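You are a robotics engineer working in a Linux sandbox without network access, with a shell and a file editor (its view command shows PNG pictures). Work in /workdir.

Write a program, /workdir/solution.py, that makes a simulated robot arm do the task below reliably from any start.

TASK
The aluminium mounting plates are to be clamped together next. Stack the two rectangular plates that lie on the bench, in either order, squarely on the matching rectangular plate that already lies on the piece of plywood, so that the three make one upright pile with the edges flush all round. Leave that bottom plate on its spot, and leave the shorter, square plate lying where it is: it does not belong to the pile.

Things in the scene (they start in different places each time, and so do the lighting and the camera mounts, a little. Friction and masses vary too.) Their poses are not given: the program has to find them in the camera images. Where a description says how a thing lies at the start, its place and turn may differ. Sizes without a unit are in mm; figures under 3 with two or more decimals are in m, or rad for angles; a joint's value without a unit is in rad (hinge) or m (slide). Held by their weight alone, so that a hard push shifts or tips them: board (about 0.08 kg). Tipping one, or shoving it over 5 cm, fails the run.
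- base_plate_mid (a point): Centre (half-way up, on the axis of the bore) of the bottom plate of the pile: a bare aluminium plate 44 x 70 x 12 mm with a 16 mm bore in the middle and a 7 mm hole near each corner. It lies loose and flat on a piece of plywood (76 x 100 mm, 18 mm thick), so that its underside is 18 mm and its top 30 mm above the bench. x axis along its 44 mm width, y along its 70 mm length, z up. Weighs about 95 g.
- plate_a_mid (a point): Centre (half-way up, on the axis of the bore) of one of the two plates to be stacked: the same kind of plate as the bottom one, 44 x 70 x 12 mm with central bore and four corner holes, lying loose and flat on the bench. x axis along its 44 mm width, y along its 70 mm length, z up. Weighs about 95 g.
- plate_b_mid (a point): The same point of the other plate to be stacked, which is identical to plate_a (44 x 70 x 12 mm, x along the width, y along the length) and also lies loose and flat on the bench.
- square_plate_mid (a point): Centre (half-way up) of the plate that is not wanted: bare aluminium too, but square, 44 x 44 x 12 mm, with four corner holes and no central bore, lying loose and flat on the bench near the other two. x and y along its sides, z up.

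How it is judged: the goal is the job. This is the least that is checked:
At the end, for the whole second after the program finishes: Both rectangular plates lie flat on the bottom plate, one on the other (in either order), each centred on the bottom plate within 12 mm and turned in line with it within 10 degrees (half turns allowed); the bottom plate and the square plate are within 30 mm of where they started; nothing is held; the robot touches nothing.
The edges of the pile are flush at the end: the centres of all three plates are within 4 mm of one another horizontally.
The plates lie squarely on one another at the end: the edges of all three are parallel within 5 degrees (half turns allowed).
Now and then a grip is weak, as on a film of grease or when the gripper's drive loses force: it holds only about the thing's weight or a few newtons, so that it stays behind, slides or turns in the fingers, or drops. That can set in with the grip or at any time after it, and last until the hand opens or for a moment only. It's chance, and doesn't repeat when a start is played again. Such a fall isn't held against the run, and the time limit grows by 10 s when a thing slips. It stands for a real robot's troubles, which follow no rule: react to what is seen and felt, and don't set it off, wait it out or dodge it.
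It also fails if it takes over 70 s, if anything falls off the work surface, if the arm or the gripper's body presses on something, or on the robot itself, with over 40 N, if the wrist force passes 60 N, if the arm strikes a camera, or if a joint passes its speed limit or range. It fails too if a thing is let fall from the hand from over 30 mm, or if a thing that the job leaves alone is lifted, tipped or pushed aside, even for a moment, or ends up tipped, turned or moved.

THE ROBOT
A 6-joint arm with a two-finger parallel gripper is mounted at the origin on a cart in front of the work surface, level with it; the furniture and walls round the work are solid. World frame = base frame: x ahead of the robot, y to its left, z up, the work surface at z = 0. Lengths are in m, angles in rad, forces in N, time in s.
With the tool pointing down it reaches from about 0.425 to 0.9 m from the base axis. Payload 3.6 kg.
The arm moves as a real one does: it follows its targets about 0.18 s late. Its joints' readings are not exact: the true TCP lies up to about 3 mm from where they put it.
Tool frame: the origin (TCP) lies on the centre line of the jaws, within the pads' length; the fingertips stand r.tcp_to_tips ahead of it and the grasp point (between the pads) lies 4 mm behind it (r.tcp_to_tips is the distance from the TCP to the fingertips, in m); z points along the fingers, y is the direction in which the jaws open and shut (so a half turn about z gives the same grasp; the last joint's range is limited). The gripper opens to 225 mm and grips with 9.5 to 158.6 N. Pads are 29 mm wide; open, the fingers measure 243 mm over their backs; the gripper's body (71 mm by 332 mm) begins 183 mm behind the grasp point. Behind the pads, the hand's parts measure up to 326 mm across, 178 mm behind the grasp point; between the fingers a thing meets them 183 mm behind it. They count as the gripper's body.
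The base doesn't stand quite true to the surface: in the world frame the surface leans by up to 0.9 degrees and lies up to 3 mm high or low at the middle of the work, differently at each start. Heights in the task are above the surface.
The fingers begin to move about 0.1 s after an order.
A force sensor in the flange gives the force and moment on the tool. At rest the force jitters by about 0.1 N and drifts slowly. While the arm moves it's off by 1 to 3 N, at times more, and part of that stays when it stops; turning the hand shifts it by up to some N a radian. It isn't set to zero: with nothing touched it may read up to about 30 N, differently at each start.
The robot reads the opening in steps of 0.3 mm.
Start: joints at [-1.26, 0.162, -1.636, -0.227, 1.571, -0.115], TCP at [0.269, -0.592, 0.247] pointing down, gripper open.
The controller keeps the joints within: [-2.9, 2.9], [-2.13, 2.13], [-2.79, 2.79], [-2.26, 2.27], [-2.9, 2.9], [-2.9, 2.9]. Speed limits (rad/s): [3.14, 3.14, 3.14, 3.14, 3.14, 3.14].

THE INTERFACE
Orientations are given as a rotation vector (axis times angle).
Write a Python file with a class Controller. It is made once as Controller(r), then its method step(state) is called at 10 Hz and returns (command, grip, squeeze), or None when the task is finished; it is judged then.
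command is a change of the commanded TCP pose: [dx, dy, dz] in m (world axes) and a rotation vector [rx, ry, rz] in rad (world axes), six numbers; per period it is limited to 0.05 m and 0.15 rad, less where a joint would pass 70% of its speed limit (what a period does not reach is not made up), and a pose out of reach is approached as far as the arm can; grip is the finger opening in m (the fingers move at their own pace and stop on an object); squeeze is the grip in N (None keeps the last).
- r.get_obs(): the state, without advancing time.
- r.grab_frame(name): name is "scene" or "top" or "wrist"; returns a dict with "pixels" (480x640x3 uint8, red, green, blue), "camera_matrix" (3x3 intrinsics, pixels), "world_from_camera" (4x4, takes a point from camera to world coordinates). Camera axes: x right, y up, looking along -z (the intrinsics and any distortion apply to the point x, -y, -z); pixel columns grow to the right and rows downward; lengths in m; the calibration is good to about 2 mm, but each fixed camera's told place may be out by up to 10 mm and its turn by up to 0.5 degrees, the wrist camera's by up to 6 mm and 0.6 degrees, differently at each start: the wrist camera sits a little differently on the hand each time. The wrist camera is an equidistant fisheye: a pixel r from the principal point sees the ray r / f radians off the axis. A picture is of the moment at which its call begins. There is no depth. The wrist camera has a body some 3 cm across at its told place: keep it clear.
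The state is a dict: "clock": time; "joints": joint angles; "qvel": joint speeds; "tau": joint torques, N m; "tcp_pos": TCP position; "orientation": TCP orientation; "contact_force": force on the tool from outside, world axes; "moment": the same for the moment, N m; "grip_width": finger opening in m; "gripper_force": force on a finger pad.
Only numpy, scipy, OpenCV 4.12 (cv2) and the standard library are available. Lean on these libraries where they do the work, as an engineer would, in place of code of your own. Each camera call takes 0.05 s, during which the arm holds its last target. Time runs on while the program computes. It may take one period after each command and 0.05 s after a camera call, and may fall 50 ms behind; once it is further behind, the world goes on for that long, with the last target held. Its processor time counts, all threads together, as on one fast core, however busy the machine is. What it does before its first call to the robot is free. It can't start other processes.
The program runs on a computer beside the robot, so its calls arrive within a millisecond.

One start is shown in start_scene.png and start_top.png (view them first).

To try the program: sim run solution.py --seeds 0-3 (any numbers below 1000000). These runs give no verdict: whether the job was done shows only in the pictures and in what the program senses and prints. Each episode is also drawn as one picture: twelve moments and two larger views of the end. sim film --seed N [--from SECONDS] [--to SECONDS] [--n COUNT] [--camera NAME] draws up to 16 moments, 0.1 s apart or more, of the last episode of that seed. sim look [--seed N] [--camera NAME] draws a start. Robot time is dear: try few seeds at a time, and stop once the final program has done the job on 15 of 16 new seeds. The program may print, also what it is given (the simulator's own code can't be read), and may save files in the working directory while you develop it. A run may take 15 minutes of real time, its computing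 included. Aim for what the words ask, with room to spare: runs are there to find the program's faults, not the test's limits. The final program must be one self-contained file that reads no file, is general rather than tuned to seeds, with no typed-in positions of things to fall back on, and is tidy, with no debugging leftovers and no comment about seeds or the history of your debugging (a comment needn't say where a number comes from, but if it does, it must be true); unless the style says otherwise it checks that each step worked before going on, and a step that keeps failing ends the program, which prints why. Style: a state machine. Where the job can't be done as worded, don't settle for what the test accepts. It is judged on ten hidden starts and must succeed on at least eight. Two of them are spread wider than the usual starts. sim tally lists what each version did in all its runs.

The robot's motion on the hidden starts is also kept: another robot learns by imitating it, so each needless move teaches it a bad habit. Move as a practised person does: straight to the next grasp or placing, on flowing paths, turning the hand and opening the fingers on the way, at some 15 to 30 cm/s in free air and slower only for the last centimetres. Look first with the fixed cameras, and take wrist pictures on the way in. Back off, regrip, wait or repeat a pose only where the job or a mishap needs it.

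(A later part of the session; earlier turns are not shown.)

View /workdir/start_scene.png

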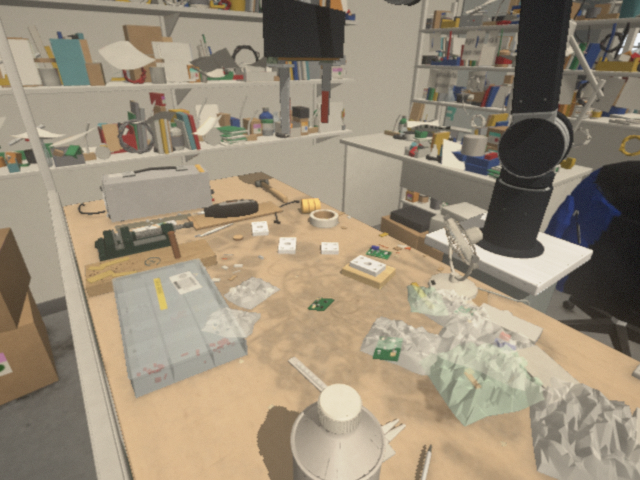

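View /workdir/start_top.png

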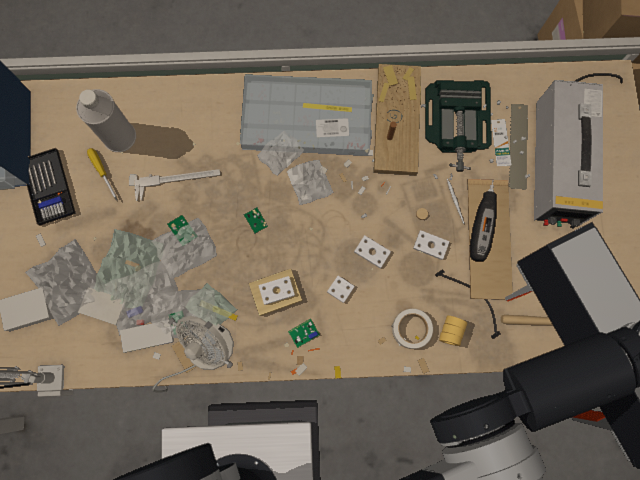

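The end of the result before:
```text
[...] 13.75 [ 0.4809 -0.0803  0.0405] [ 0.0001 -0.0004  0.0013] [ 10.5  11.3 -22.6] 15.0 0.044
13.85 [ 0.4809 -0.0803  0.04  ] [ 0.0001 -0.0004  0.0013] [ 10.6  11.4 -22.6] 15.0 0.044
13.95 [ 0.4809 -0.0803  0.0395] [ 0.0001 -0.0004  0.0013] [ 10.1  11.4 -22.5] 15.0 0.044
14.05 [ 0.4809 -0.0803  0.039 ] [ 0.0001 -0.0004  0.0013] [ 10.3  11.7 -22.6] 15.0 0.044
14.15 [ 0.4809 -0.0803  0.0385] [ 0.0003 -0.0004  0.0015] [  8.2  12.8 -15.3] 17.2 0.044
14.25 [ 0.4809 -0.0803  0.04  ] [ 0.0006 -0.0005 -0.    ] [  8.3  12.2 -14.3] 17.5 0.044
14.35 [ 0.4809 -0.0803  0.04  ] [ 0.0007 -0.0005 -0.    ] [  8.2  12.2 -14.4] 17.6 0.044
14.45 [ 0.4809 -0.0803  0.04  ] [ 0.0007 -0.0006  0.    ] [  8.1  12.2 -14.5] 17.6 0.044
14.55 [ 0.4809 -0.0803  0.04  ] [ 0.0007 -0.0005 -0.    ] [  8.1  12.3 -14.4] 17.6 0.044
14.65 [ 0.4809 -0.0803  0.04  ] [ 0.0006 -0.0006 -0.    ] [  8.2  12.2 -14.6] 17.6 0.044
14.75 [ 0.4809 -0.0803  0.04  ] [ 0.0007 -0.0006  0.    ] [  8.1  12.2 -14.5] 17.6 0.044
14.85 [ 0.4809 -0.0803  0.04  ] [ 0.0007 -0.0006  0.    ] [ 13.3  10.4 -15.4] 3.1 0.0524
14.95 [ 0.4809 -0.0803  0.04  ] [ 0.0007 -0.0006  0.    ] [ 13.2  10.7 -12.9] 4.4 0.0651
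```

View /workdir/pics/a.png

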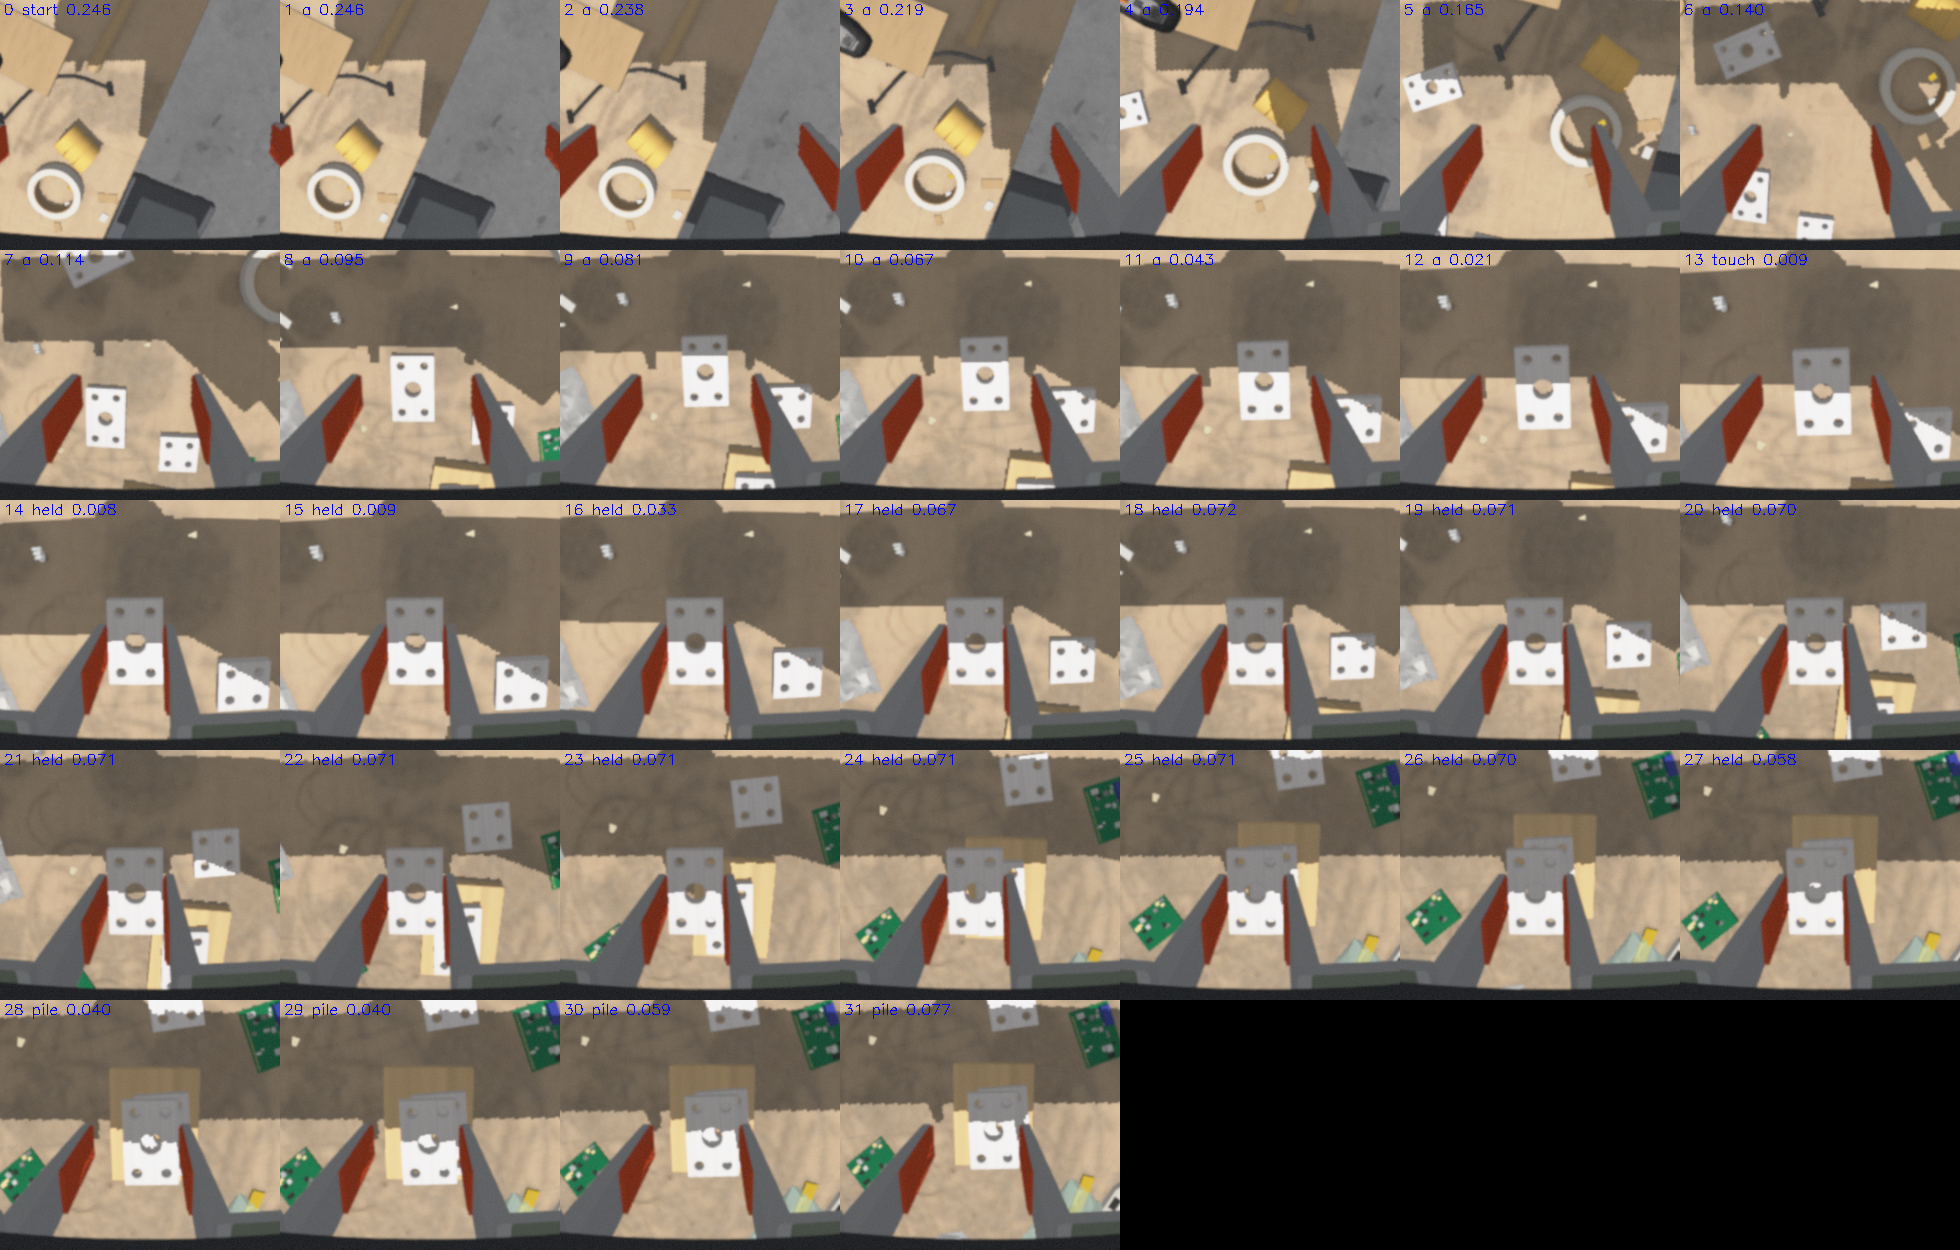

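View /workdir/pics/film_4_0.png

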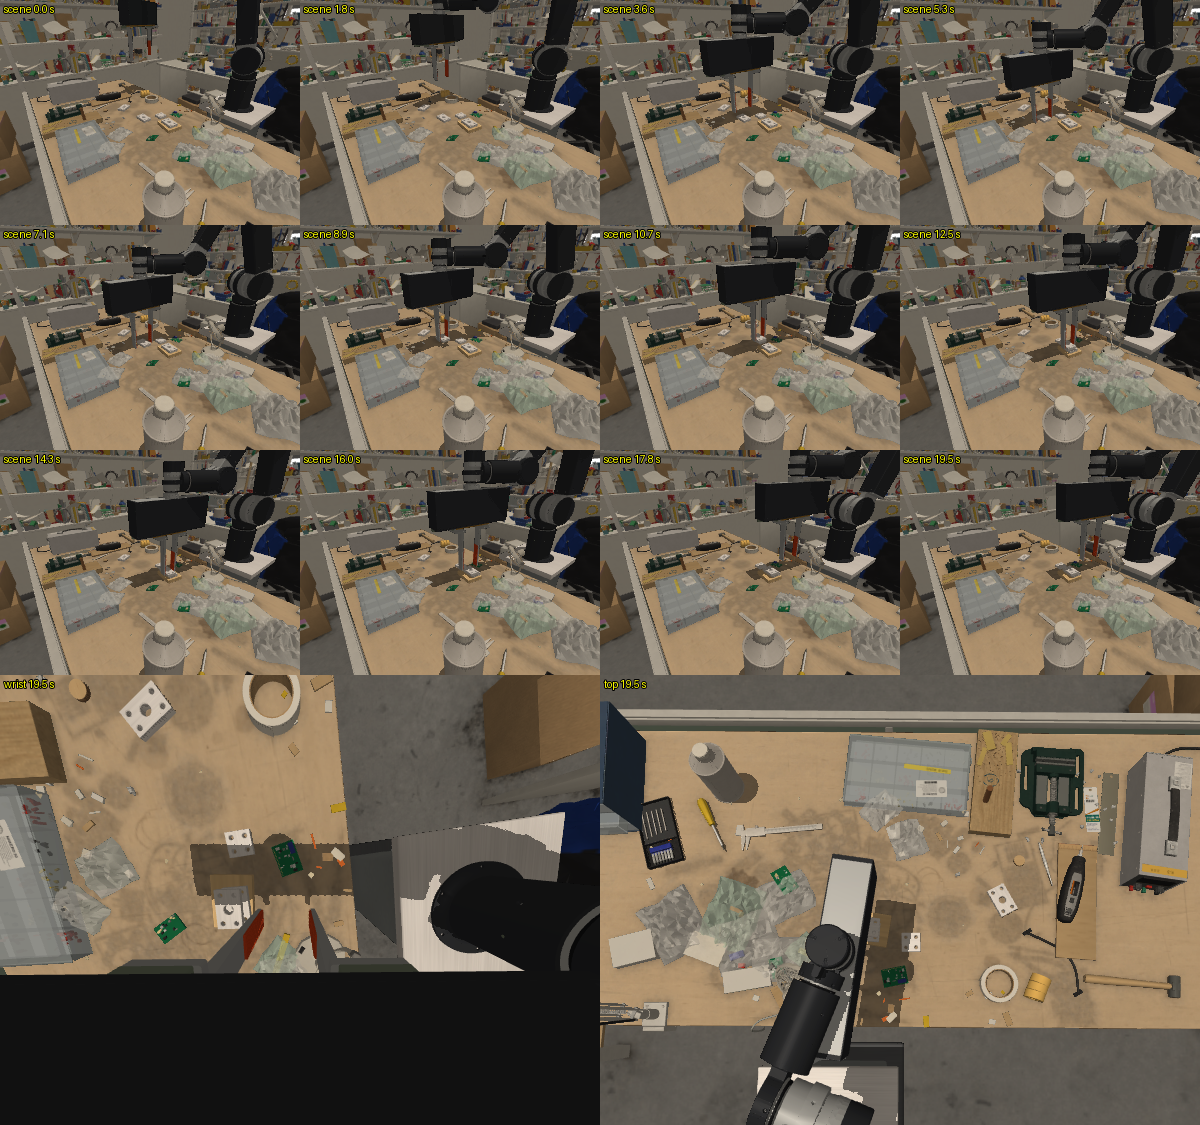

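```bash
cd /workdir; python3 - <<'E'
import pickle,glob,cv2,numpy as np
np.set_printoptions(precision=4,suppress=True,linewidth=200)
log,frs,top,pl=pickle.load(open(glob.glob('data/p1_*')[0],'rb'))
r1=[];r2=[]
for i in (10,13,18,31):
    im=frs[i]['pixels'][200:350,230:360]
    l=np.log(im.astype('f4')+5);c=l[...,2]-l[...,0]
    r1.append(cv2.resize(im,None,fx=3.6,fy=3.6,interpolation=cv2.INTER_CUBIC))
    r2.append(cv2.cvtColor(cv2.resize(np.clip((c+.5)*400,0,255).astype('u1'),None,fx=3.6,fy=3.6,interpolation=cv2.INTER_CUBIC),cv2.COLOR_GRAY2RGB))
cv2.imwrite('pics/a.png',np.vstack([np.hstack(r1),np.hstack(r2)])[...,::-1])
for st,p,y in log[55:100]: print('%.2f'%st['clock'],(st['tcp_pos']-p)*1000,st['joints'],st['tau'].round(1))
print(frs[13]['pixels'][240,265:285].T,frs[13]['pixels'][300,265:285].T)
E
```

View /workdir/pics/a.png

```text
6.30 [ 0.1952 -0.2827  0.1107] [-0.5389  0.3495 -2.2494 -1.0285  1.5708  1.032 ] [ 13.3 -26.5  13.1 -16.2  -0.8   1.8]
6.40 [ 0.1836 -0.2888  0.1051] [-0.5389  0.3495 -2.2494 -1.0285  1.5708  1.032 ] [ 13.3 -28.1  13.5 -15.3  -0.8   1.8]
6.50 [ 0.1824 -0.2936  0.1075] [-0.5389  0.3495 -2.2494 -1.0286  1.5708  1.032 ] [ 13.3 -28.5  13.6 -15.   -0.8   1.8]
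6.60 [ 0.1347 -0.2847  0.0741] [-0.5389  0.3495 -2.2495 -1.0285  1.5707  1.032 ] [ 13.3 -28.6  13.7 -14.9  -0.8   1.8]
6.75 [ 0.1848 -0.2984 -0.3735] [-0.5389  0.3496 -2.2494 -1.0286  1.5708  1.032 ] [ 13.3 -31.   14.  -14.3  -0.8   1.8]
6.85 [ 0.201  -0.3107 -1.3859] [-0.5389  0.3496 -2.2494 -1.0286  1.5708  1.032 ] [ 13.3 -40.3  15.6 -12.   -0.8   1.8]
6.95 [ 0.1676 -0.2863 -2.4557] [-0.5389  0.3496 -2.2494 -1.0285  1.5708  1.032 ] [ 13.3 -55.4  18.3  -7.6  -0.8   1.8]
7.05 [ 0.147  -0.2677 -2.9209] [-0.5389  0.3495 -2.2494 -1.0285  1.5708  1.0319] [ 13.3 -69.   21.   -3.8  -0.8   1.8]
7.15 [ 0.0629 -0.189  -2.9062] [-0.5389  0.3493 -2.2494 -1.0279  1.5708  1.032 ] [ 13.3 -71.3  22.5  -1.7  -0.8   1.8]
7.25 [-1.129  -0.467  -3.0889] [-0.5389  0.3484 -2.2494 -1.025   1.5686  1.0322] [ 13.2 -69.1  23.   -4.4   0.3   1.6]
7.35 [-1.0724 -0.4796 -3.0334] [-0.5389  0.3483 -2.2494 -1.025   1.5687  1.0323] [ 13.3 -70.   23.2  -3.9   0.3   1.6]
7.45 [-1.0965 -0.4431 -3.0811] [-0.5389  0.3484 -2.2494 -1.025   1.5688  1.0323] [ 13.3 -70.1  23.2  -3.8   0.3   1.6]
7.55 [-1.0777 -0.4081 -3.0918] [-0.5389  0.3484 -2.2494 -1.025   1.5688  1.0322] [ 13.3 -70.1  23.3  -3.7   0.3   1.6]
7.65 [-1.0777 -0.4462 -3.0648] [-0.5389  0.3483 -2.2494 -1.025   1.5688  1.0323] [ 13.3 -70.1  23.3  -3.7   0.3   1.6]
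7.75 [-1.0519 -0.4401 -3.0582] [-0.5389  0.3484 -2.2494 -1.025   1.5688  1.0323] [ 13.3 -70.1  23.3  -3.7   0.3   1.6]
7.85 [-1.0406 -0.4474 -3.0381] [-0.5389  0.3483 -2.2493 -1.025   1.5688  1.0323] [ 13.3 -70.1  23.3  -3.7   0.3   1.6]
7.95 [-1.0564 -0.4246 -3.0581] [-0.5389  0.3484 -2.2494 -1.025   1.5688  1.0323] [ 13.3 -70.1  23.3  -3.7   0.3   1.6]
8.05 [-1.0475 -0.4742 -3.0417] [-0.5389  0.3484 -2.2493 -1.025   1.5688  1.0322] [ 13.3 -70.1  23.3  -3.7   0.3   1.6]
8.15 [-1.0852 -0.444  -3.0777] [-0.5389  0.3484 -2.2494 -1.025   1.5688  1.0323] [ 13.3 -70.1  23.3  -3.7   0.3   1.6]
8.25 [-1.0656 -0.4417 -3.0469] [-0.5389  0.3483 -2.2494 -1.025   1.5688  1.0323] [ 13.3 -70.1  23.3  -3.7   0.3   1.6]
8.40 [-1.1205 -0.4169 -5.5226] [-0.5389  0.3481 -2.2494 -1.0247  1.5688  1.0323] [ 13.3 -74.6  25.3  -2.9   0.3   1.7]
8.50 [ -2.7522   0.6194 -11.8808] [-0.5389  0.3444 -2.2495 -1.0171  1.5689  1.0323] [ 13.3 -83.6  38.6  -4.2   0.5   1.6]
8.65 [ -3.7842   1.2568 -15.0095] [-0.5389  0.3266 -2.2444 -0.9926  1.5689  1.0323] [ 13.3 -82.   46.3  -4.    1.1   1.5]
8.75 [ -2.3347   0.4004 -17.4854] [-0.5389  0.3088 -2.2353 -0.9688  1.5689  1.0322] [ 13.4 -81.2  46.7  -3.7   1.6   1.5]
8.85 [ -1.2947  -0.2579 -18.0343] [-0.5389  0.2862 -2.2237 -0.937   1.5689  1.0323] [ 13.4 -78.4  46.9  -3.6   1.7   1.5]
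9.00 [ -0.7183  -0.6171 -13.6034] [-0.5389  0.2554 -2.2075 -0.8914  1.5689  1.0323] [ 13.4 -76.7  48.1  -3.9   2.    1.4]
9.10 [ -0.5013  -0.2762 -12.3847] [-0.5389  0.238  -2.1973 -0.8636  1.5699  1.0322] [ 13.4 -75.5  48.7  -4.3   1.6   1.4]
9.20 [-0.1016 -0.385  -7.4222] [-0.5389  0.2225 -2.1873 -0.8389  1.5702  1.0323] [ 13.5 -72.1  48.   -4.5   1.7   1.3]
9.30 [ 0.4575 -1.6735 -2.5284] [-0.5388  0.2124 -2.1809 -0.8229  1.5704  1.0323] [ 14.  -71.8  47.7  -4.8   1.7   1.5]
9.45 [ 1.266  -4.1495 -0.0668] [-0.5372  0.2059 -2.1792 -0.8144  1.5703  1.0336] [ 13.4 -74.9  44.4  -5.3   1.8   1.9]
9.55 [ 4.1054 -8.7158  1.9187] [-0.5343  0.2021 -2.1792 -0.8138  1.5703  1.0392] [ 13.8 -75.6  22.7  -6.    1.9   2. ]
9.70 [  5.4323 -11.0342   2.926 ] [-0.5271  0.1941 -2.1865 -0.8138  1.5703  1.0517] [ 13.9 -74.5  15.5 -11.    2.    2. ]
9.80 [  4.4544 -13.4524   1.2041] [-0.5201  0.187  -2.1983 -0.8138  1.5704  1.0639] [ 14.1 -74.6  15.7 -17.5   2.1   2. ]
9.95 [  3.7327 -12.8388   0.3244] [-0.5069  0.1741 -2.2178 -0.8188  1.5713  1.0859] [ 14.  -73.4  15.7 -18.3   1.5   2.1]
10.05 [  4.9647 -16.3882   0.4637] [-0.4964  0.1641 -2.2313 -0.8235  1.5713  1.1036] [ 14.3 -72.8  15.3 -18.3   1.4   2.1]
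10.20 [  4.6566 -15.2816   0.4436] [-0.4787  0.1478 -2.2529 -0.8292  1.5713  1.1327] [ 14.1 -71.4  15.5 -18.4   1.2   2.1]
10.30 [  5.6723 -18.3069   0.5155] [-0.4657  0.1365 -2.2673 -0.8327  1.5713  1.1541] [ 14.3 -70.6  15.2 -18.3   1.1   2.1]
10.45 [  4.985  -16.0389   0.4955] [-0.4448  0.1189 -2.2892 -0.8371  1.5713  1.1875] [ 14.  -69.   15.5 -18.3   0.9   2.1]
10.55 [  5.7412 -18.2951   0.539 ] [-0.4304  0.1074 -2.3031 -0.8398  1.5713  1.2109] [ 14.1 -68.1  15.2 -18.3   0.7   2.1]
10.70 [  4.7468 -15.2492   0.5004] [-0.4084  0.0905 -2.3233 -0.8429  1.5713  1.2454] [ 13.8 -66.6  15.6 -18.3   0.5   2.1]
10.80 [  5.1885 -16.5033   0.5229] [-0.394   0.0801 -2.3354 -0.8447  1.5713  1.2682] [ 13.8 -65.7  15.4 -18.3   0.4   2.1]
10.95 [  4.0149 -12.7849   0.4961] [-0.3732  0.0654 -2.3521 -0.8467  1.5713  1.3003] [ 13.5 -64.3  15.8 -18.3   0.2   2. ]
11.05 [  4.0451 -12.8278   0.5161] [-0.3606  0.057  -2.3615 -0.8477  1.5713  1.3199] [ 13.3 -63.5  15.8 -18.3   0.1   2. ]
11.20 [ 2.7631 -8.7476  0.4859] [-0.3438  0.0462 -2.3734 -0.8488  1.5713  1.3455] [ 13.  -62.4  16.2 -18.3  -0.1   2. ]
11.30 [ 2.3929 -7.3206  0.5158] [-0.3349  0.0407 -2.3793 -0.8493  1.5713  1.3591] [ 12.7 -61.7  16.2 -18.3  -0.3   1.9]
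[[115 111 115 112 115 113 114 120 132 139 142 142 141 141 142 133 128 121 115 105]
 [103 100 104 100 102 104 106 113 128 137 140 137 139 138 139 130 124 114 106  98]
 [ 86  86  91  86  89  89  93 106 123 136 139 138 140 138 140 130 125 110  98  87]] [[205 203 203 203 199 198 199 195 198 198 209 228 239 243 244 243 243 242 236 221]
 [183 182 181 180 178 177 176 172 175 176 191 220 236 241 242 242 242 241 234 218]
 [154 154 152 150 149 149 148 144 147 151 168 210 233 240 242 242 241 240 233 216]]
```

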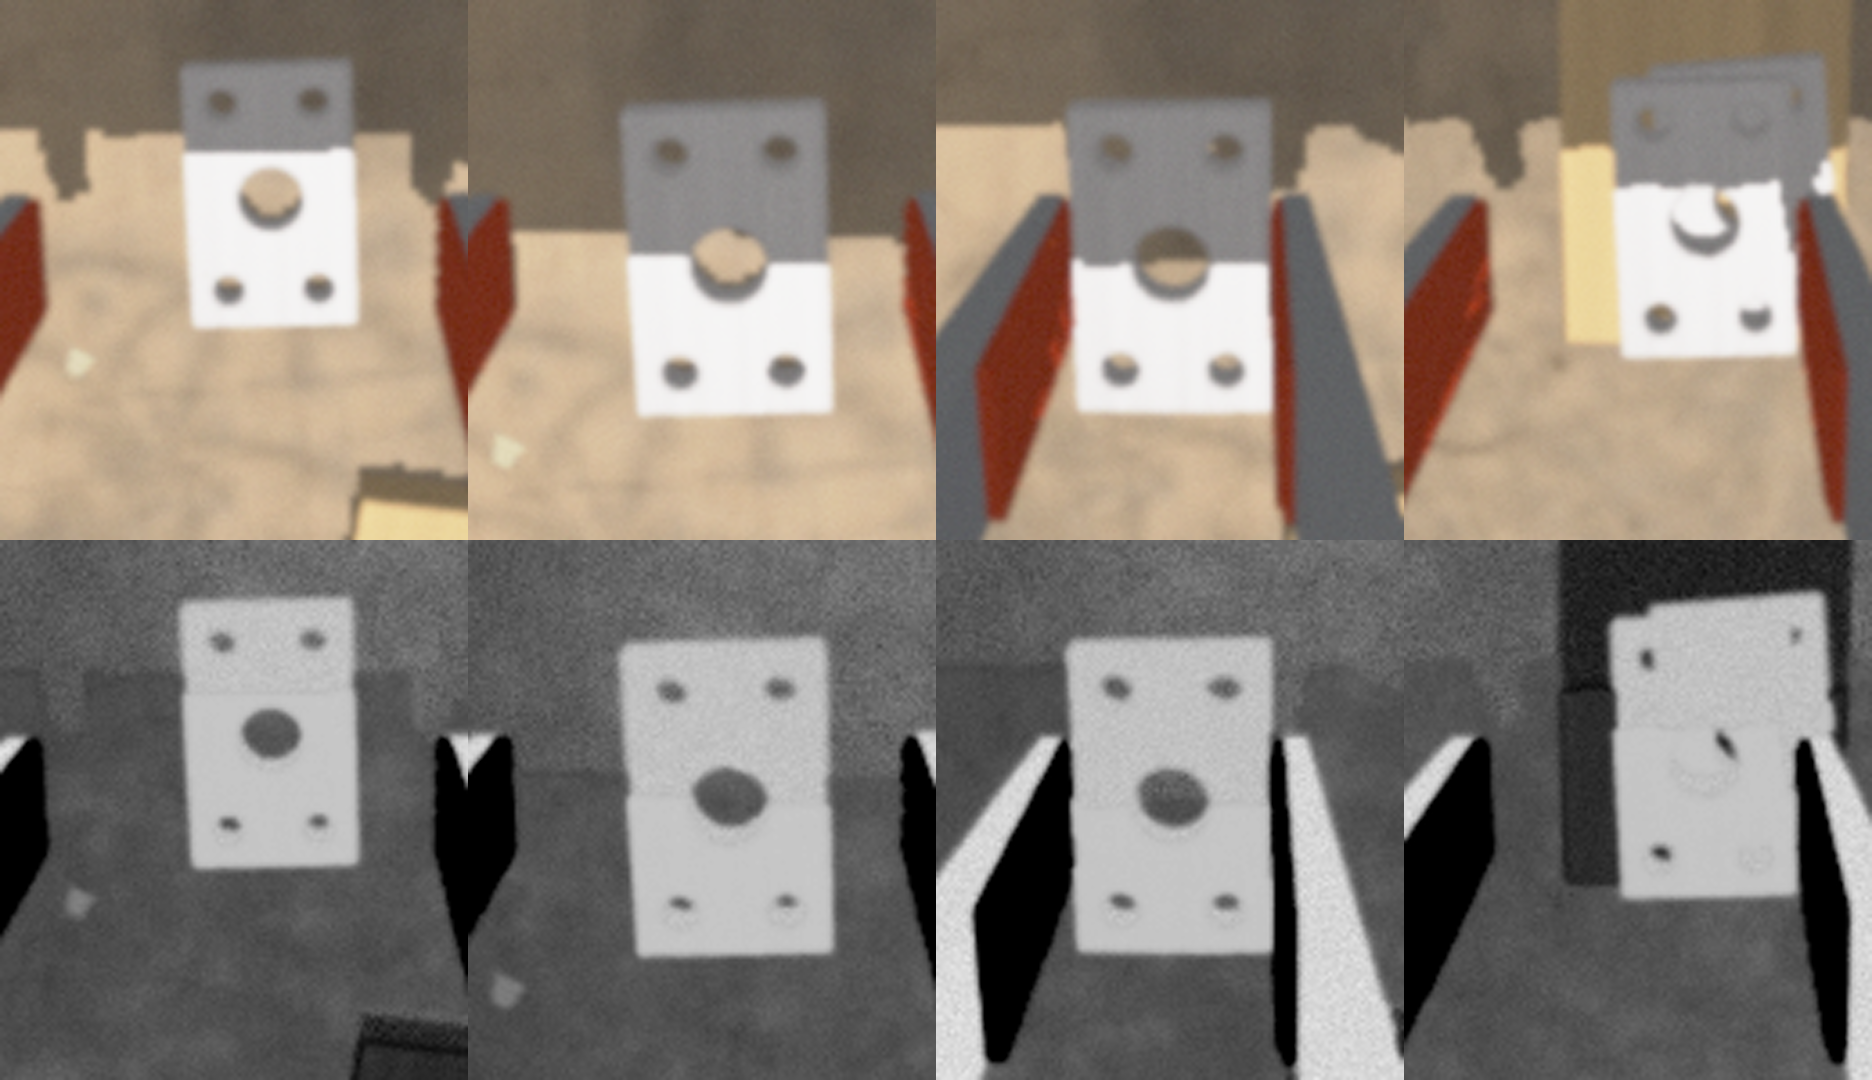

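```bash
cd /workdir; cat > part1.py <<'E'
"""Stack the two loose rectangular plates flush on the one that lies on the plywood.

The top camera finds the plates. The wrist camera, whose mount is calibrated on the red finger
pads, measures them on the way in, in the hand and on the pile. All measuring is done on colour
ratios, in which grey aluminium stands out from wood in light and shadow alike.
"""
from collections import namedtuple
from itertools import product

import cv2
import numpy as np
from scipy.spatial.transform import Rotation

cv2.setNumThreads(1)

MM = 1e-3
DEG = np.pi / 180
DT = 0.1

# Things, as half sizes
PLATE = np.array([22, 35, 6]) * MM
SQUARE = np.array([22, 22, 6]) * MM
BOARD = np.array([38, 50, 9]) * MM
THICKNESS = 2 * PLATE[2]
BORE_RADIUS = 8 * MM
HOLE_RADIUS = 3.5 * MM
HOLE_INSET = 9 * MM

# Hand
PAD_HALF_WIDTH = 14.5 * MM
PAD_LENGTH = 70 * MM
PAD_THICKNESS = 3 * MM
FINGER_THICKNESS = 9 * MM
FINGER_LENGTH = 190 * MM

Box = namedtuple("Box", "pose half")
Fit = namedtuple("Fit", "pose cov visible found agreeing")


# ---------------------------------------------------------------- geometry

def make_pose(position, rotvec=(0, 0, 0)):
    pose = np.eye(4)
    pose[:3, :3] = Rotation.from_rotvec(rotvec).as_matrix()
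    pose[:3, 3] = position
    return pose


def flat_pose(position, yaw):
    return make_pose(position, (0, 0, yaw))


def hand_pose(position, yaw):
    """The tool pointing down, with its x axis at the given heading."""
    return flat_pose(position, yaw) @ np.diag([1.0, -1, -1, 1])


def yaw_of(pose):
    return np.arctan2(pose[1, 0], pose[0, 0])


def nearest_turn(yaw, near, period=np.pi):
    return near + (yaw - near + period / 2) % period - period / 2


def to_world(pose, points):
    return points @ pose[:3, :3].T + pose[:3, 3]


def to_local(pose, points):
    return (points - pose[:3, 3]) @ pose[:3, :3]


def nudged(pose, change):
    """The pose shifted by change[:3] and turned about its own origin by change[3:6]."""
    result = make_pose(pose[:3, 3] + change[:3], change[3:6])
    result[:3, :3] = result[:3, :3] @ pose[:3, :3]
    return result


def difference(pose, reference):
    turn = Rotation.from_matrix(pose[:3, :3] @ reference[:3, :3].T).as_rotvec()
    return np.r_[pose[:3, 3] - reference[:3, 3], turn]


def spread(shift_mm, turn_deg):
    """Covariance of a pose from standard deviations along and about x, y and z."""
    return np.diag(np.r_[np.ones(3) * shift_mm * MM, np.ones(3) * turn_deg * DEG] ** 2)


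def in_line_of_sight(eye, points, boxes, margin):
    """Which of the rays from the eye through the points meet one of the boxes."""
    met = np.zeros(points.shape[:-1], bool)
    for box in boxes:
        start = to_local(box.pose, eye)
        ray = to_local(box.pose, points) - start + 1e-12
        half = box.half + [margin, margin, 0]
        low, high = (-half - start) / ray, (half - start) / ray
        enter, leave = np.minimum(low, high).max(-1), np.maximum(low, high).min(-1)
        met |= (enter < leave) & (leave > 0)
    return met


def hand_boxes(hand, opening, tips):
    """The fingers and the gripper's body, as far as they block the wrist camera's view."""
    finger = np.array([PAD_HALF_WIDTH, FINGER_THICKNESS / 2 + MM, FINGER_LENGTH / 2])
    boxes = [Box(hand @ make_pose([0, side * (opening / 2 + finger[1]), tips - finger[2]]), finger)
             for side in (-1, 1)]
    body = np.array([38, 166, 20]) * MM
    return boxes + [Box(hand @ make_pose([0, 0, tips - FINGER_LENGTH - body[2]]), body)]


# ---------------------------------------------------------------- vision

def greyness(rgb):
    return np.log((rgb[..., 2] + 5) / (rgb[..., 0] + 5))


def redness(rgb):
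    return np.log((rgb[..., 0] + 5) / (rgb[..., 1] + 5))


class View:
    """A picture with the pose and lens of its camera."""

    def __init__(self, frame, camera, fisheye):
        self.pixels = frame["pixels"].astype(np.float32)
        self.matrix = np.asarray(frame["camera_matrix"])
        self.camera = camera
        self.eye = camera[:3, 3]
        self.fisheye = fisheye

    def project(self, points):
        x, y, z = np.moveaxis(to_local(self.camera, points) * [1, -1, -1], -1, 0)
        off_axis = np.hypot(x, y) + 1e-12
        scale = np.arctan2(off_axis, z) / off_axis if self.fisheye else 1 / z
        return np.stack([x * scale, y * scale], -1) * np.diag(self.matrix)[:2] + self.matrix[:2, 2]

    def colours(self, pixels):
        return cv2.remap(self.pixels, pixels.astype(np.float32), None, cv2.INTER_LINEAR,
                         borderMode=cv2.BORDER_REPLICATE)

    def shows(self, points, blockers=(), margin=3 * MM):
        pixels = self.project(points)
        framed = np.all((pixels > 6) & (pixels < np.array(self.pixels.shape[1::-1]) - 6), -1)
        return framed & ~in_line_of_sight(self.eye, points, blockers, margin)


def holes_of(half):
    """Centres and radii of the holes of a plate."""
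    holes = [(np.multiply(signs, half[:2] - HOLE_INSET), HOLE_RADIUS)
             for signs in product((-1, 1), repeat=2)]
    return holes + [(np.zeros(2), BORE_RADIUS)] if half[1] > half[0] else holes


class PlateOutline:
    """Silhouette of a plate, or of a flush pile in the frame of its bottom plate."""

    hue = staticmethod(greyness)

    def __init__(self, half, layers=1):
        self.bottom, self.top = -half[2], half[2] * (2 * layers - 1)
        rows = []
        for axis, side in product((0, 1), (-1, 1)):
            outward, end = np.eye(2)[axis] * side, half[1 - axis] - 3 * MM
            for along in np.linspace(-end, end, int(end / (1.25 * MM))):
                rows.append([*(outward * half[axis] + np.eye(2)[1 - axis] * along), *outward, 0])
        for centre, radius in holes_of(half):
            for angle in np.linspace(0, 2 * np.pi, int(radius / (0.4 * MM)), endpoint=False):
                spoke = np.array([np.cos(angle), np.sin(angle)])
                rows.append([*(centre + radius * spoke), *-spoke, radius])
        rows = np.array(rows)
        self.points, self.outward, self.radius = rows[:, :2], rows[:, 2:4], rows[:, 4]

    def __call__(self, eye):
        """Points of the silhouette seen from the eye, their tangents and outward directions."""
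        wall_shows = np.sum((eye[:2] - self.points) * self.outward, 1) > 0
        z = np.where(wall_shows, self.bottom, self.top)
        beside = self.points + 2.5 * MM * self.outward
        to_other_face = (self.top + self.bottom - 2 * z) / (eye[2] - z)
        exit_point = beside + (eye[:2] - beside) * to_other_face[:, None]
        centre = self.points + self.radius[:, None] * self.outward
        keep = (self.radius == 0) | (np.linalg.norm(exit_point - centre, axis=1) < self.radius - MM)
        outward = np.c_[self.outward, np.zeros(len(z))][keep]
        return np.c_[self.points, z][keep], np.cross(outward, [0, 0, 1]), outward


class PadOutline:
    """Borders of the two red pads, in the frame of the wrist camera as it is told."""

    hue = staticmethod(redness)

    def __init__(self, mount, opening, tips):
        x, root = PAD_HALF_WIDTH, tips - PAD_LENGTH
        rows = []
        for side in (-1, 1):
            face, back = side * opening / 2, side * (opening / 2 + PAD_THICKNESS)
            for start, end, outward in (([-x, face, tips], [x, face, tips], [0, -side, 0]),
                                        ([-x, face, root], [-x, face, tips], [0, -side, 0]),
                                        ([-x, back, root], [x, back, root], [0, side, 0]),
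                                        ([x, back, root], [x, back, tips], [0, side, 0])):
                along = np.subtract(end, start)
                rows += [[start + share * along, along / np.linalg.norm(along), outward]
                         for share in np.linspace(0.15, 0.85, 14)]
        points, tangents, outward = np.moveaxis(np.array(rows), 1, 0)
        self.edges = to_local(mount, points), tangents @ mount[:3, :3], outward @ mount[:3, :3]

    def __call__(self, eye):
        return self.edges


def find_edges(view, pixels, normals, reach, hue):
    """How far along each normal (in pixels) the hue steps down, and whether it does."""
    steps = np.arange(-reach - 2, reach + 2.1, 0.5)
    lines = pixels[:, None] + steps[:, None] * normals[:, None]
    aside = 0.7 * normals[:, None, ::-1] * [1, -1]
    rgb = (view.colours(lines + aside) + view.colours(lines - aside)) / 2
    profile = hue(rgb)
    fall = np.minimum(profile[:, 2:-6] - profile[:, 6:-2], 0.6)
    first = np.argmax(fall * (1 - 0.3 * (steps[4:-4] / reach) ** 2), 1)
    row = np.arange(len(pixels))
    window = profile[row[:, None], first[:, None] + np.arange(9)]
    # The edge lies where the colour is an even mix of the two sides.
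    middle = hue((rgb[row, first] + rgb[row, first + 8]) / 2)
    index = np.clip(np.argmax(window < middle[:, None], 1), 1, 8)
    before, after = window[row, index - 1], window[row, index]
    crossing = index - 1 + np.clip((before - middle) / np.maximum(before - after, 1e-6), 0, 1)
    found = (window[:, 0] - window[:, 8] > 0.11) & (np.abs(crossing - 4) < 2.5)
    return steps[first] + 0.5 * crossing, found


def fit_outline(view, outline, prior, cov, blockers=(), reaches=(5, 3, 2), margin=3 * MM):
    """Robust least-squares fit of an outline's pose to the picture, weighed against a prior."""
    edge_noise, edge_swell = 1.0, 0.2
    information = np.diag(np.r_[np.zeros(6), edge_swell ** -2])
    information[:6, :6] = np.linalg.inv(cov)
    pose = prior
    for reach in reaches:
        points, tangents, outward = outline(to_local(pose, view.eye))
        points = to_world(pose, points)
        shown = view.shows(points, blockers, margin)
        if shown.sum() < 8:
            return Fit(prior, cov, 0.0, 0.0, 0.0)
        points = points[shown]
        pixels = view.project(points)
        slopes = (view.project(points[:, None] + 1e-5 * np.eye(3)) - pixels[:, None]) / 1e-5
        along, out = (np.einsum("ni,nij->nj", directions[shown] @ pose[:3, :3].T, slopes)
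                      for directions in (tangents, outward))
        normals = along[:, ::-1] * [1, -1] / np.linalg.norm(along, axis=1, keepdims=True)
        normals *= np.where(np.sum(normals * out, 1) < 0, -1, 1)[:, None]
        offsets, found = find_edges(view, pixels, normals, reach, outline.hue)
        push = np.einsum("nij,nj->ni", slopes, normals)
        jacobian = np.c_[push, np.cross(points - pose[:3, 3], push), np.ones(len(push))]
        pull = information @ np.r_[difference(prior, pose), 0]
        residuals = offsets
        for scale in np.geomspace(reach, 0.2 * reach + 0.1, 5):
            weighted = jacobian.T * (found / (1 + (residuals / scale) ** 2) / edge_noise ** 2)
            normal_matrix = weighted @ jacobian + information
            change = np.linalg.solve(normal_matrix, weighted @ offsets + pull)
            residuals = offsets - jacobian @ change
        pose = nudged(pose, change)
    agreeing = found & (np.abs(residuals) < 0.8)
    return Fit(pose, np.linalg.inv(normal_matrix)[:6, :6], shown.mean(),
               found.sum() / len(shown), agreeing.sum() / len(shown))
E
cat > t1.py <<'E'
import pickle,glob,time,part1
from part1 import *
np.set_printoptions(precision=2,suppress=True,linewidth=200)
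log,frs,top,pl=pickle.load(open(glob.glob('data/p1_*')[0],'rb'))
def hp(st): return make_pose(st['tcp_pos'],st['orientation'])
mount=np.linalg.inv(hp(frs[0]['st']))@frs[0]['world_from_camera']
s0=[pickle.load(open(f,'rb')) for f in sorted(glob.glob('data/s0_*'))]
def padfit(f,w,reaches=(12,8,4,2,2)):
    v=View(f,np.eye(4),True)
    return fit_outline(v,PadOutline(mount,w,.008),np.eye(4),spread(3.5,.35),reaches=reaches),v
if __name__=='__main__':
  for L in (56,58,60,62,64,66,68,70):
    for t in (1,2,3,4):
        part1.PAD_LENGTH=L*MM;part1.PAD_THICKNESS=t*MM
        r=[padfit(frs[i],frs[i]['st']['grip_width'])[0] for i in (0,3,8)]+[padfit(s0[0]['wrist'],.2249)[0]]
        print(L,t,np.array([x.agreeing for x in r]),*[difference(x.pose,np.eye(4))*[1e3,1e3,1e3,57,57,57] for x in r[::2]])
E
python3 t1.py
```

```text
56 1 [0.75 0.75 0.75 0.75] [ 2.6  -2.7   3.79 -0.15  0.01  0.41] [ 4.61 -2.41  6.74 -0.15  0.27  0.25]
56 2 [0.64 0.73 0.75 0.71] [ 2.41 -3.07  3.39 -0.16 -0.01  0.36] [ 3.8  -3.08  5.23 -0.16  0.15  0.21]
56 3 [0.62 0.62 0.65 0.59] [ 2.15 -3.52  3.22 -0.18 -0.06  0.27] [ 2.84 -3.91  3.83 -0.18 -0.    0.1 ]
56 4 [0.49 0.5  0.54 0.5 ] [ 1.99 -4.04  3.16 -0.21 -0.09  0.15] [ 2.03 -4.92  3.08 -0.23 -0.14 -0.04]
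58 1 [0.75 0.75 0.75 0.75] [ 2.62 -2.69  3.79 -0.15  0.02  0.41] [ 4.66 -2.4   6.74 -0.15  0.28  0.26]
58 2 [0.64 0.74 0.75 0.71] [ 2.43 -3.06  3.39 -0.16 -0.01  0.36] [ 3.85 -3.03  5.08 -0.16  0.16  0.21]
58 3 [0.62 0.62 0.65 0.6 ] [ 2.18 -3.51  3.19 -0.18 -0.05  0.27] [ 2.83 -3.94  3.82 -0.18 -0.    0.1 ]
58 4 [0.47 0.51 0.53 0.51] [ 1.98 -4.04  3.15 -0.21 -0.09  0.15] [ 2.05 -4.96  3.13 -0.23 -0.14 -0.04]
60 1 [0.75 0.75 0.75 0.75] [ 2.64 -2.69  3.78 -0.15  0.02  0.41] [ 4.76 -2.42  6.76 -0.15  0.3   0.25]
60 2 [0.66 0.73 0.75 0.71] [ 2.43 -3.05  3.38 -0.16 -0.01  0.37] [ 3.84 -3.07  5.13 -0.16  0.16  0.23]
60 3 [0.62 0.62 0.64 0.59] [ 2.2  -3.51  3.19 -0.18 -0.05  0.27] [ 2.75 -3.96  3.87 -0.18 -0.02  0.1 ]
60 4 [0.45 0.5  0.53 0.49] [ 1.95 -4.07  3.22 -0.22 -0.09  0.14] [ 2.07 -4.99  3.11 -0.23 -0.14 -0.04]
62 1 [0.75 0.75 0.75 0.75] [ 2.68 -2.66  3.78 -0.16  0.03  0.41] [ 4.71 -2.42  6.69 -0.14  0.29  0.26]
62 2 [0.65 0.74 0.75 0.71] [ 2.45 -3.07  3.39 -0.16 -0.01  0.37] [ 3.84 -3.08  5.12 -0.15  0.16  0.23]
62 3 [0.62 0.62 0.64 0.6 ] [ 2.21 -3.51  3.19 -0.17 -0.05  0.28] [ 2.8  -3.97  3.78 -0.18 -0.01  0.1 ]
62 4 [0.46 0.5  0.5  0.5 ] [ 2.   -4.03  3.16 -0.21 -0.08  0.16] [ 2.21 -5.01  3.23 -0.23 -0.11 -0.02]
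64 1 [0.75 0.75 0.75 0.75] [ 2.69 -2.67  3.77 -0.15  0.03  0.41] [ 4.69 -2.43  6.74 -0.14  0.29  0.26]
64 2 [0.65 0.73 0.75 0.73] [ 2.47 -3.07  3.39 -0.16 -0.    0.37] [ 3.84 -3.04  5.09 -0.16  0.16  0.23]
64 3 [0.62 0.62 0.64 0.57] [ 2.23 -3.51  3.2  -0.17 -0.04  0.28] [ 2.87 -3.95  3.76 -0.18  0.01  0.1 ]
64 4 [0.46 0.5  0.5  0.51] [ 2.02 -4.    3.15 -0.22 -0.08  0.16] [ 2.12 -5.01  3.17 -0.23 -0.13 -0.03]
66 1 [0.75 0.75 0.75 0.75] [ 2.7  -2.65  3.75 -0.15  0.03  0.42] [ 4.7  -2.4   6.61 -0.14  0.29  0.27]
66 2 [0.65 0.73 0.75 0.72] [ 2.49 -3.07  3.39 -0.15 -0.    0.37] [ 3.84 -3.09  5.07 -0.15  0.16  0.25]
66 3 [0.62 0.62 0.64 0.57] [ 2.23 -3.5   3.19 -0.17 -0.04  0.28] [ 2.86 -3.95  3.75 -0.18  0.    0.11]
66 4 [0.46 0.5  0.5  0.51] [ 2.05 -4.    3.16 -0.22 -0.08  0.17] [ 2.33 -5.03  3.36 -0.22 -0.09 -0.  ]
68 1 [0.75 0.75 0.75 0.75] [ 2.73 -2.66  3.75 -0.15  0.04  0.42] [ 4.62 -2.45  6.71 -0.14  0.28  0.27]
68 2 [0.65 0.74 0.75 0.7 ] [ 2.49 -3.03  3.37 -0.16 -0.    0.37] [ 3.95 -3.03  4.99 -0.15  0.18  0.24]
68 3 [0.62 0.62 0.64 0.57] [ 2.25 -3.5   3.19 -0.17 -0.04  0.28] [ 2.97 -3.95  3.78 -0.18  0.02  0.11]
68 4 [0.46 0.49 0.49 0.5 ] [ 2.05 -4.    3.15 -0.22 -0.08  0.17] [ 2.51 -5.    3.57 -0.22 -0.07  0.04]
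70 1 [0.75 0.75 0.75 0.75] [ 2.75 -2.63  3.74 -0.16  0.04  0.42] [ 4.74 -2.41  6.6  -0.14  0.3   0.26]
70 2 [0.65 0.73 0.75 0.71] [ 2.51 -3.04  3.38 -0.16  0.    0.37] [ 3.95 -3.04  4.94 -0.15  0.18  0.24]
70 3 [0.61 0.63 0.64 0.56] [ 2.25 -3.49  3.18 -0.17 -0.04  0.29] [ 3.   -3.95  3.8  -0.18  0.03  0.12]
70 4 [0.45 0.5  0.39 0.52] [ 2.06 -4.01  3.15 -0.21 -0.07  0.17] [ 4.08 -4.79  4.51 -0.23  0.2   0.28]
```

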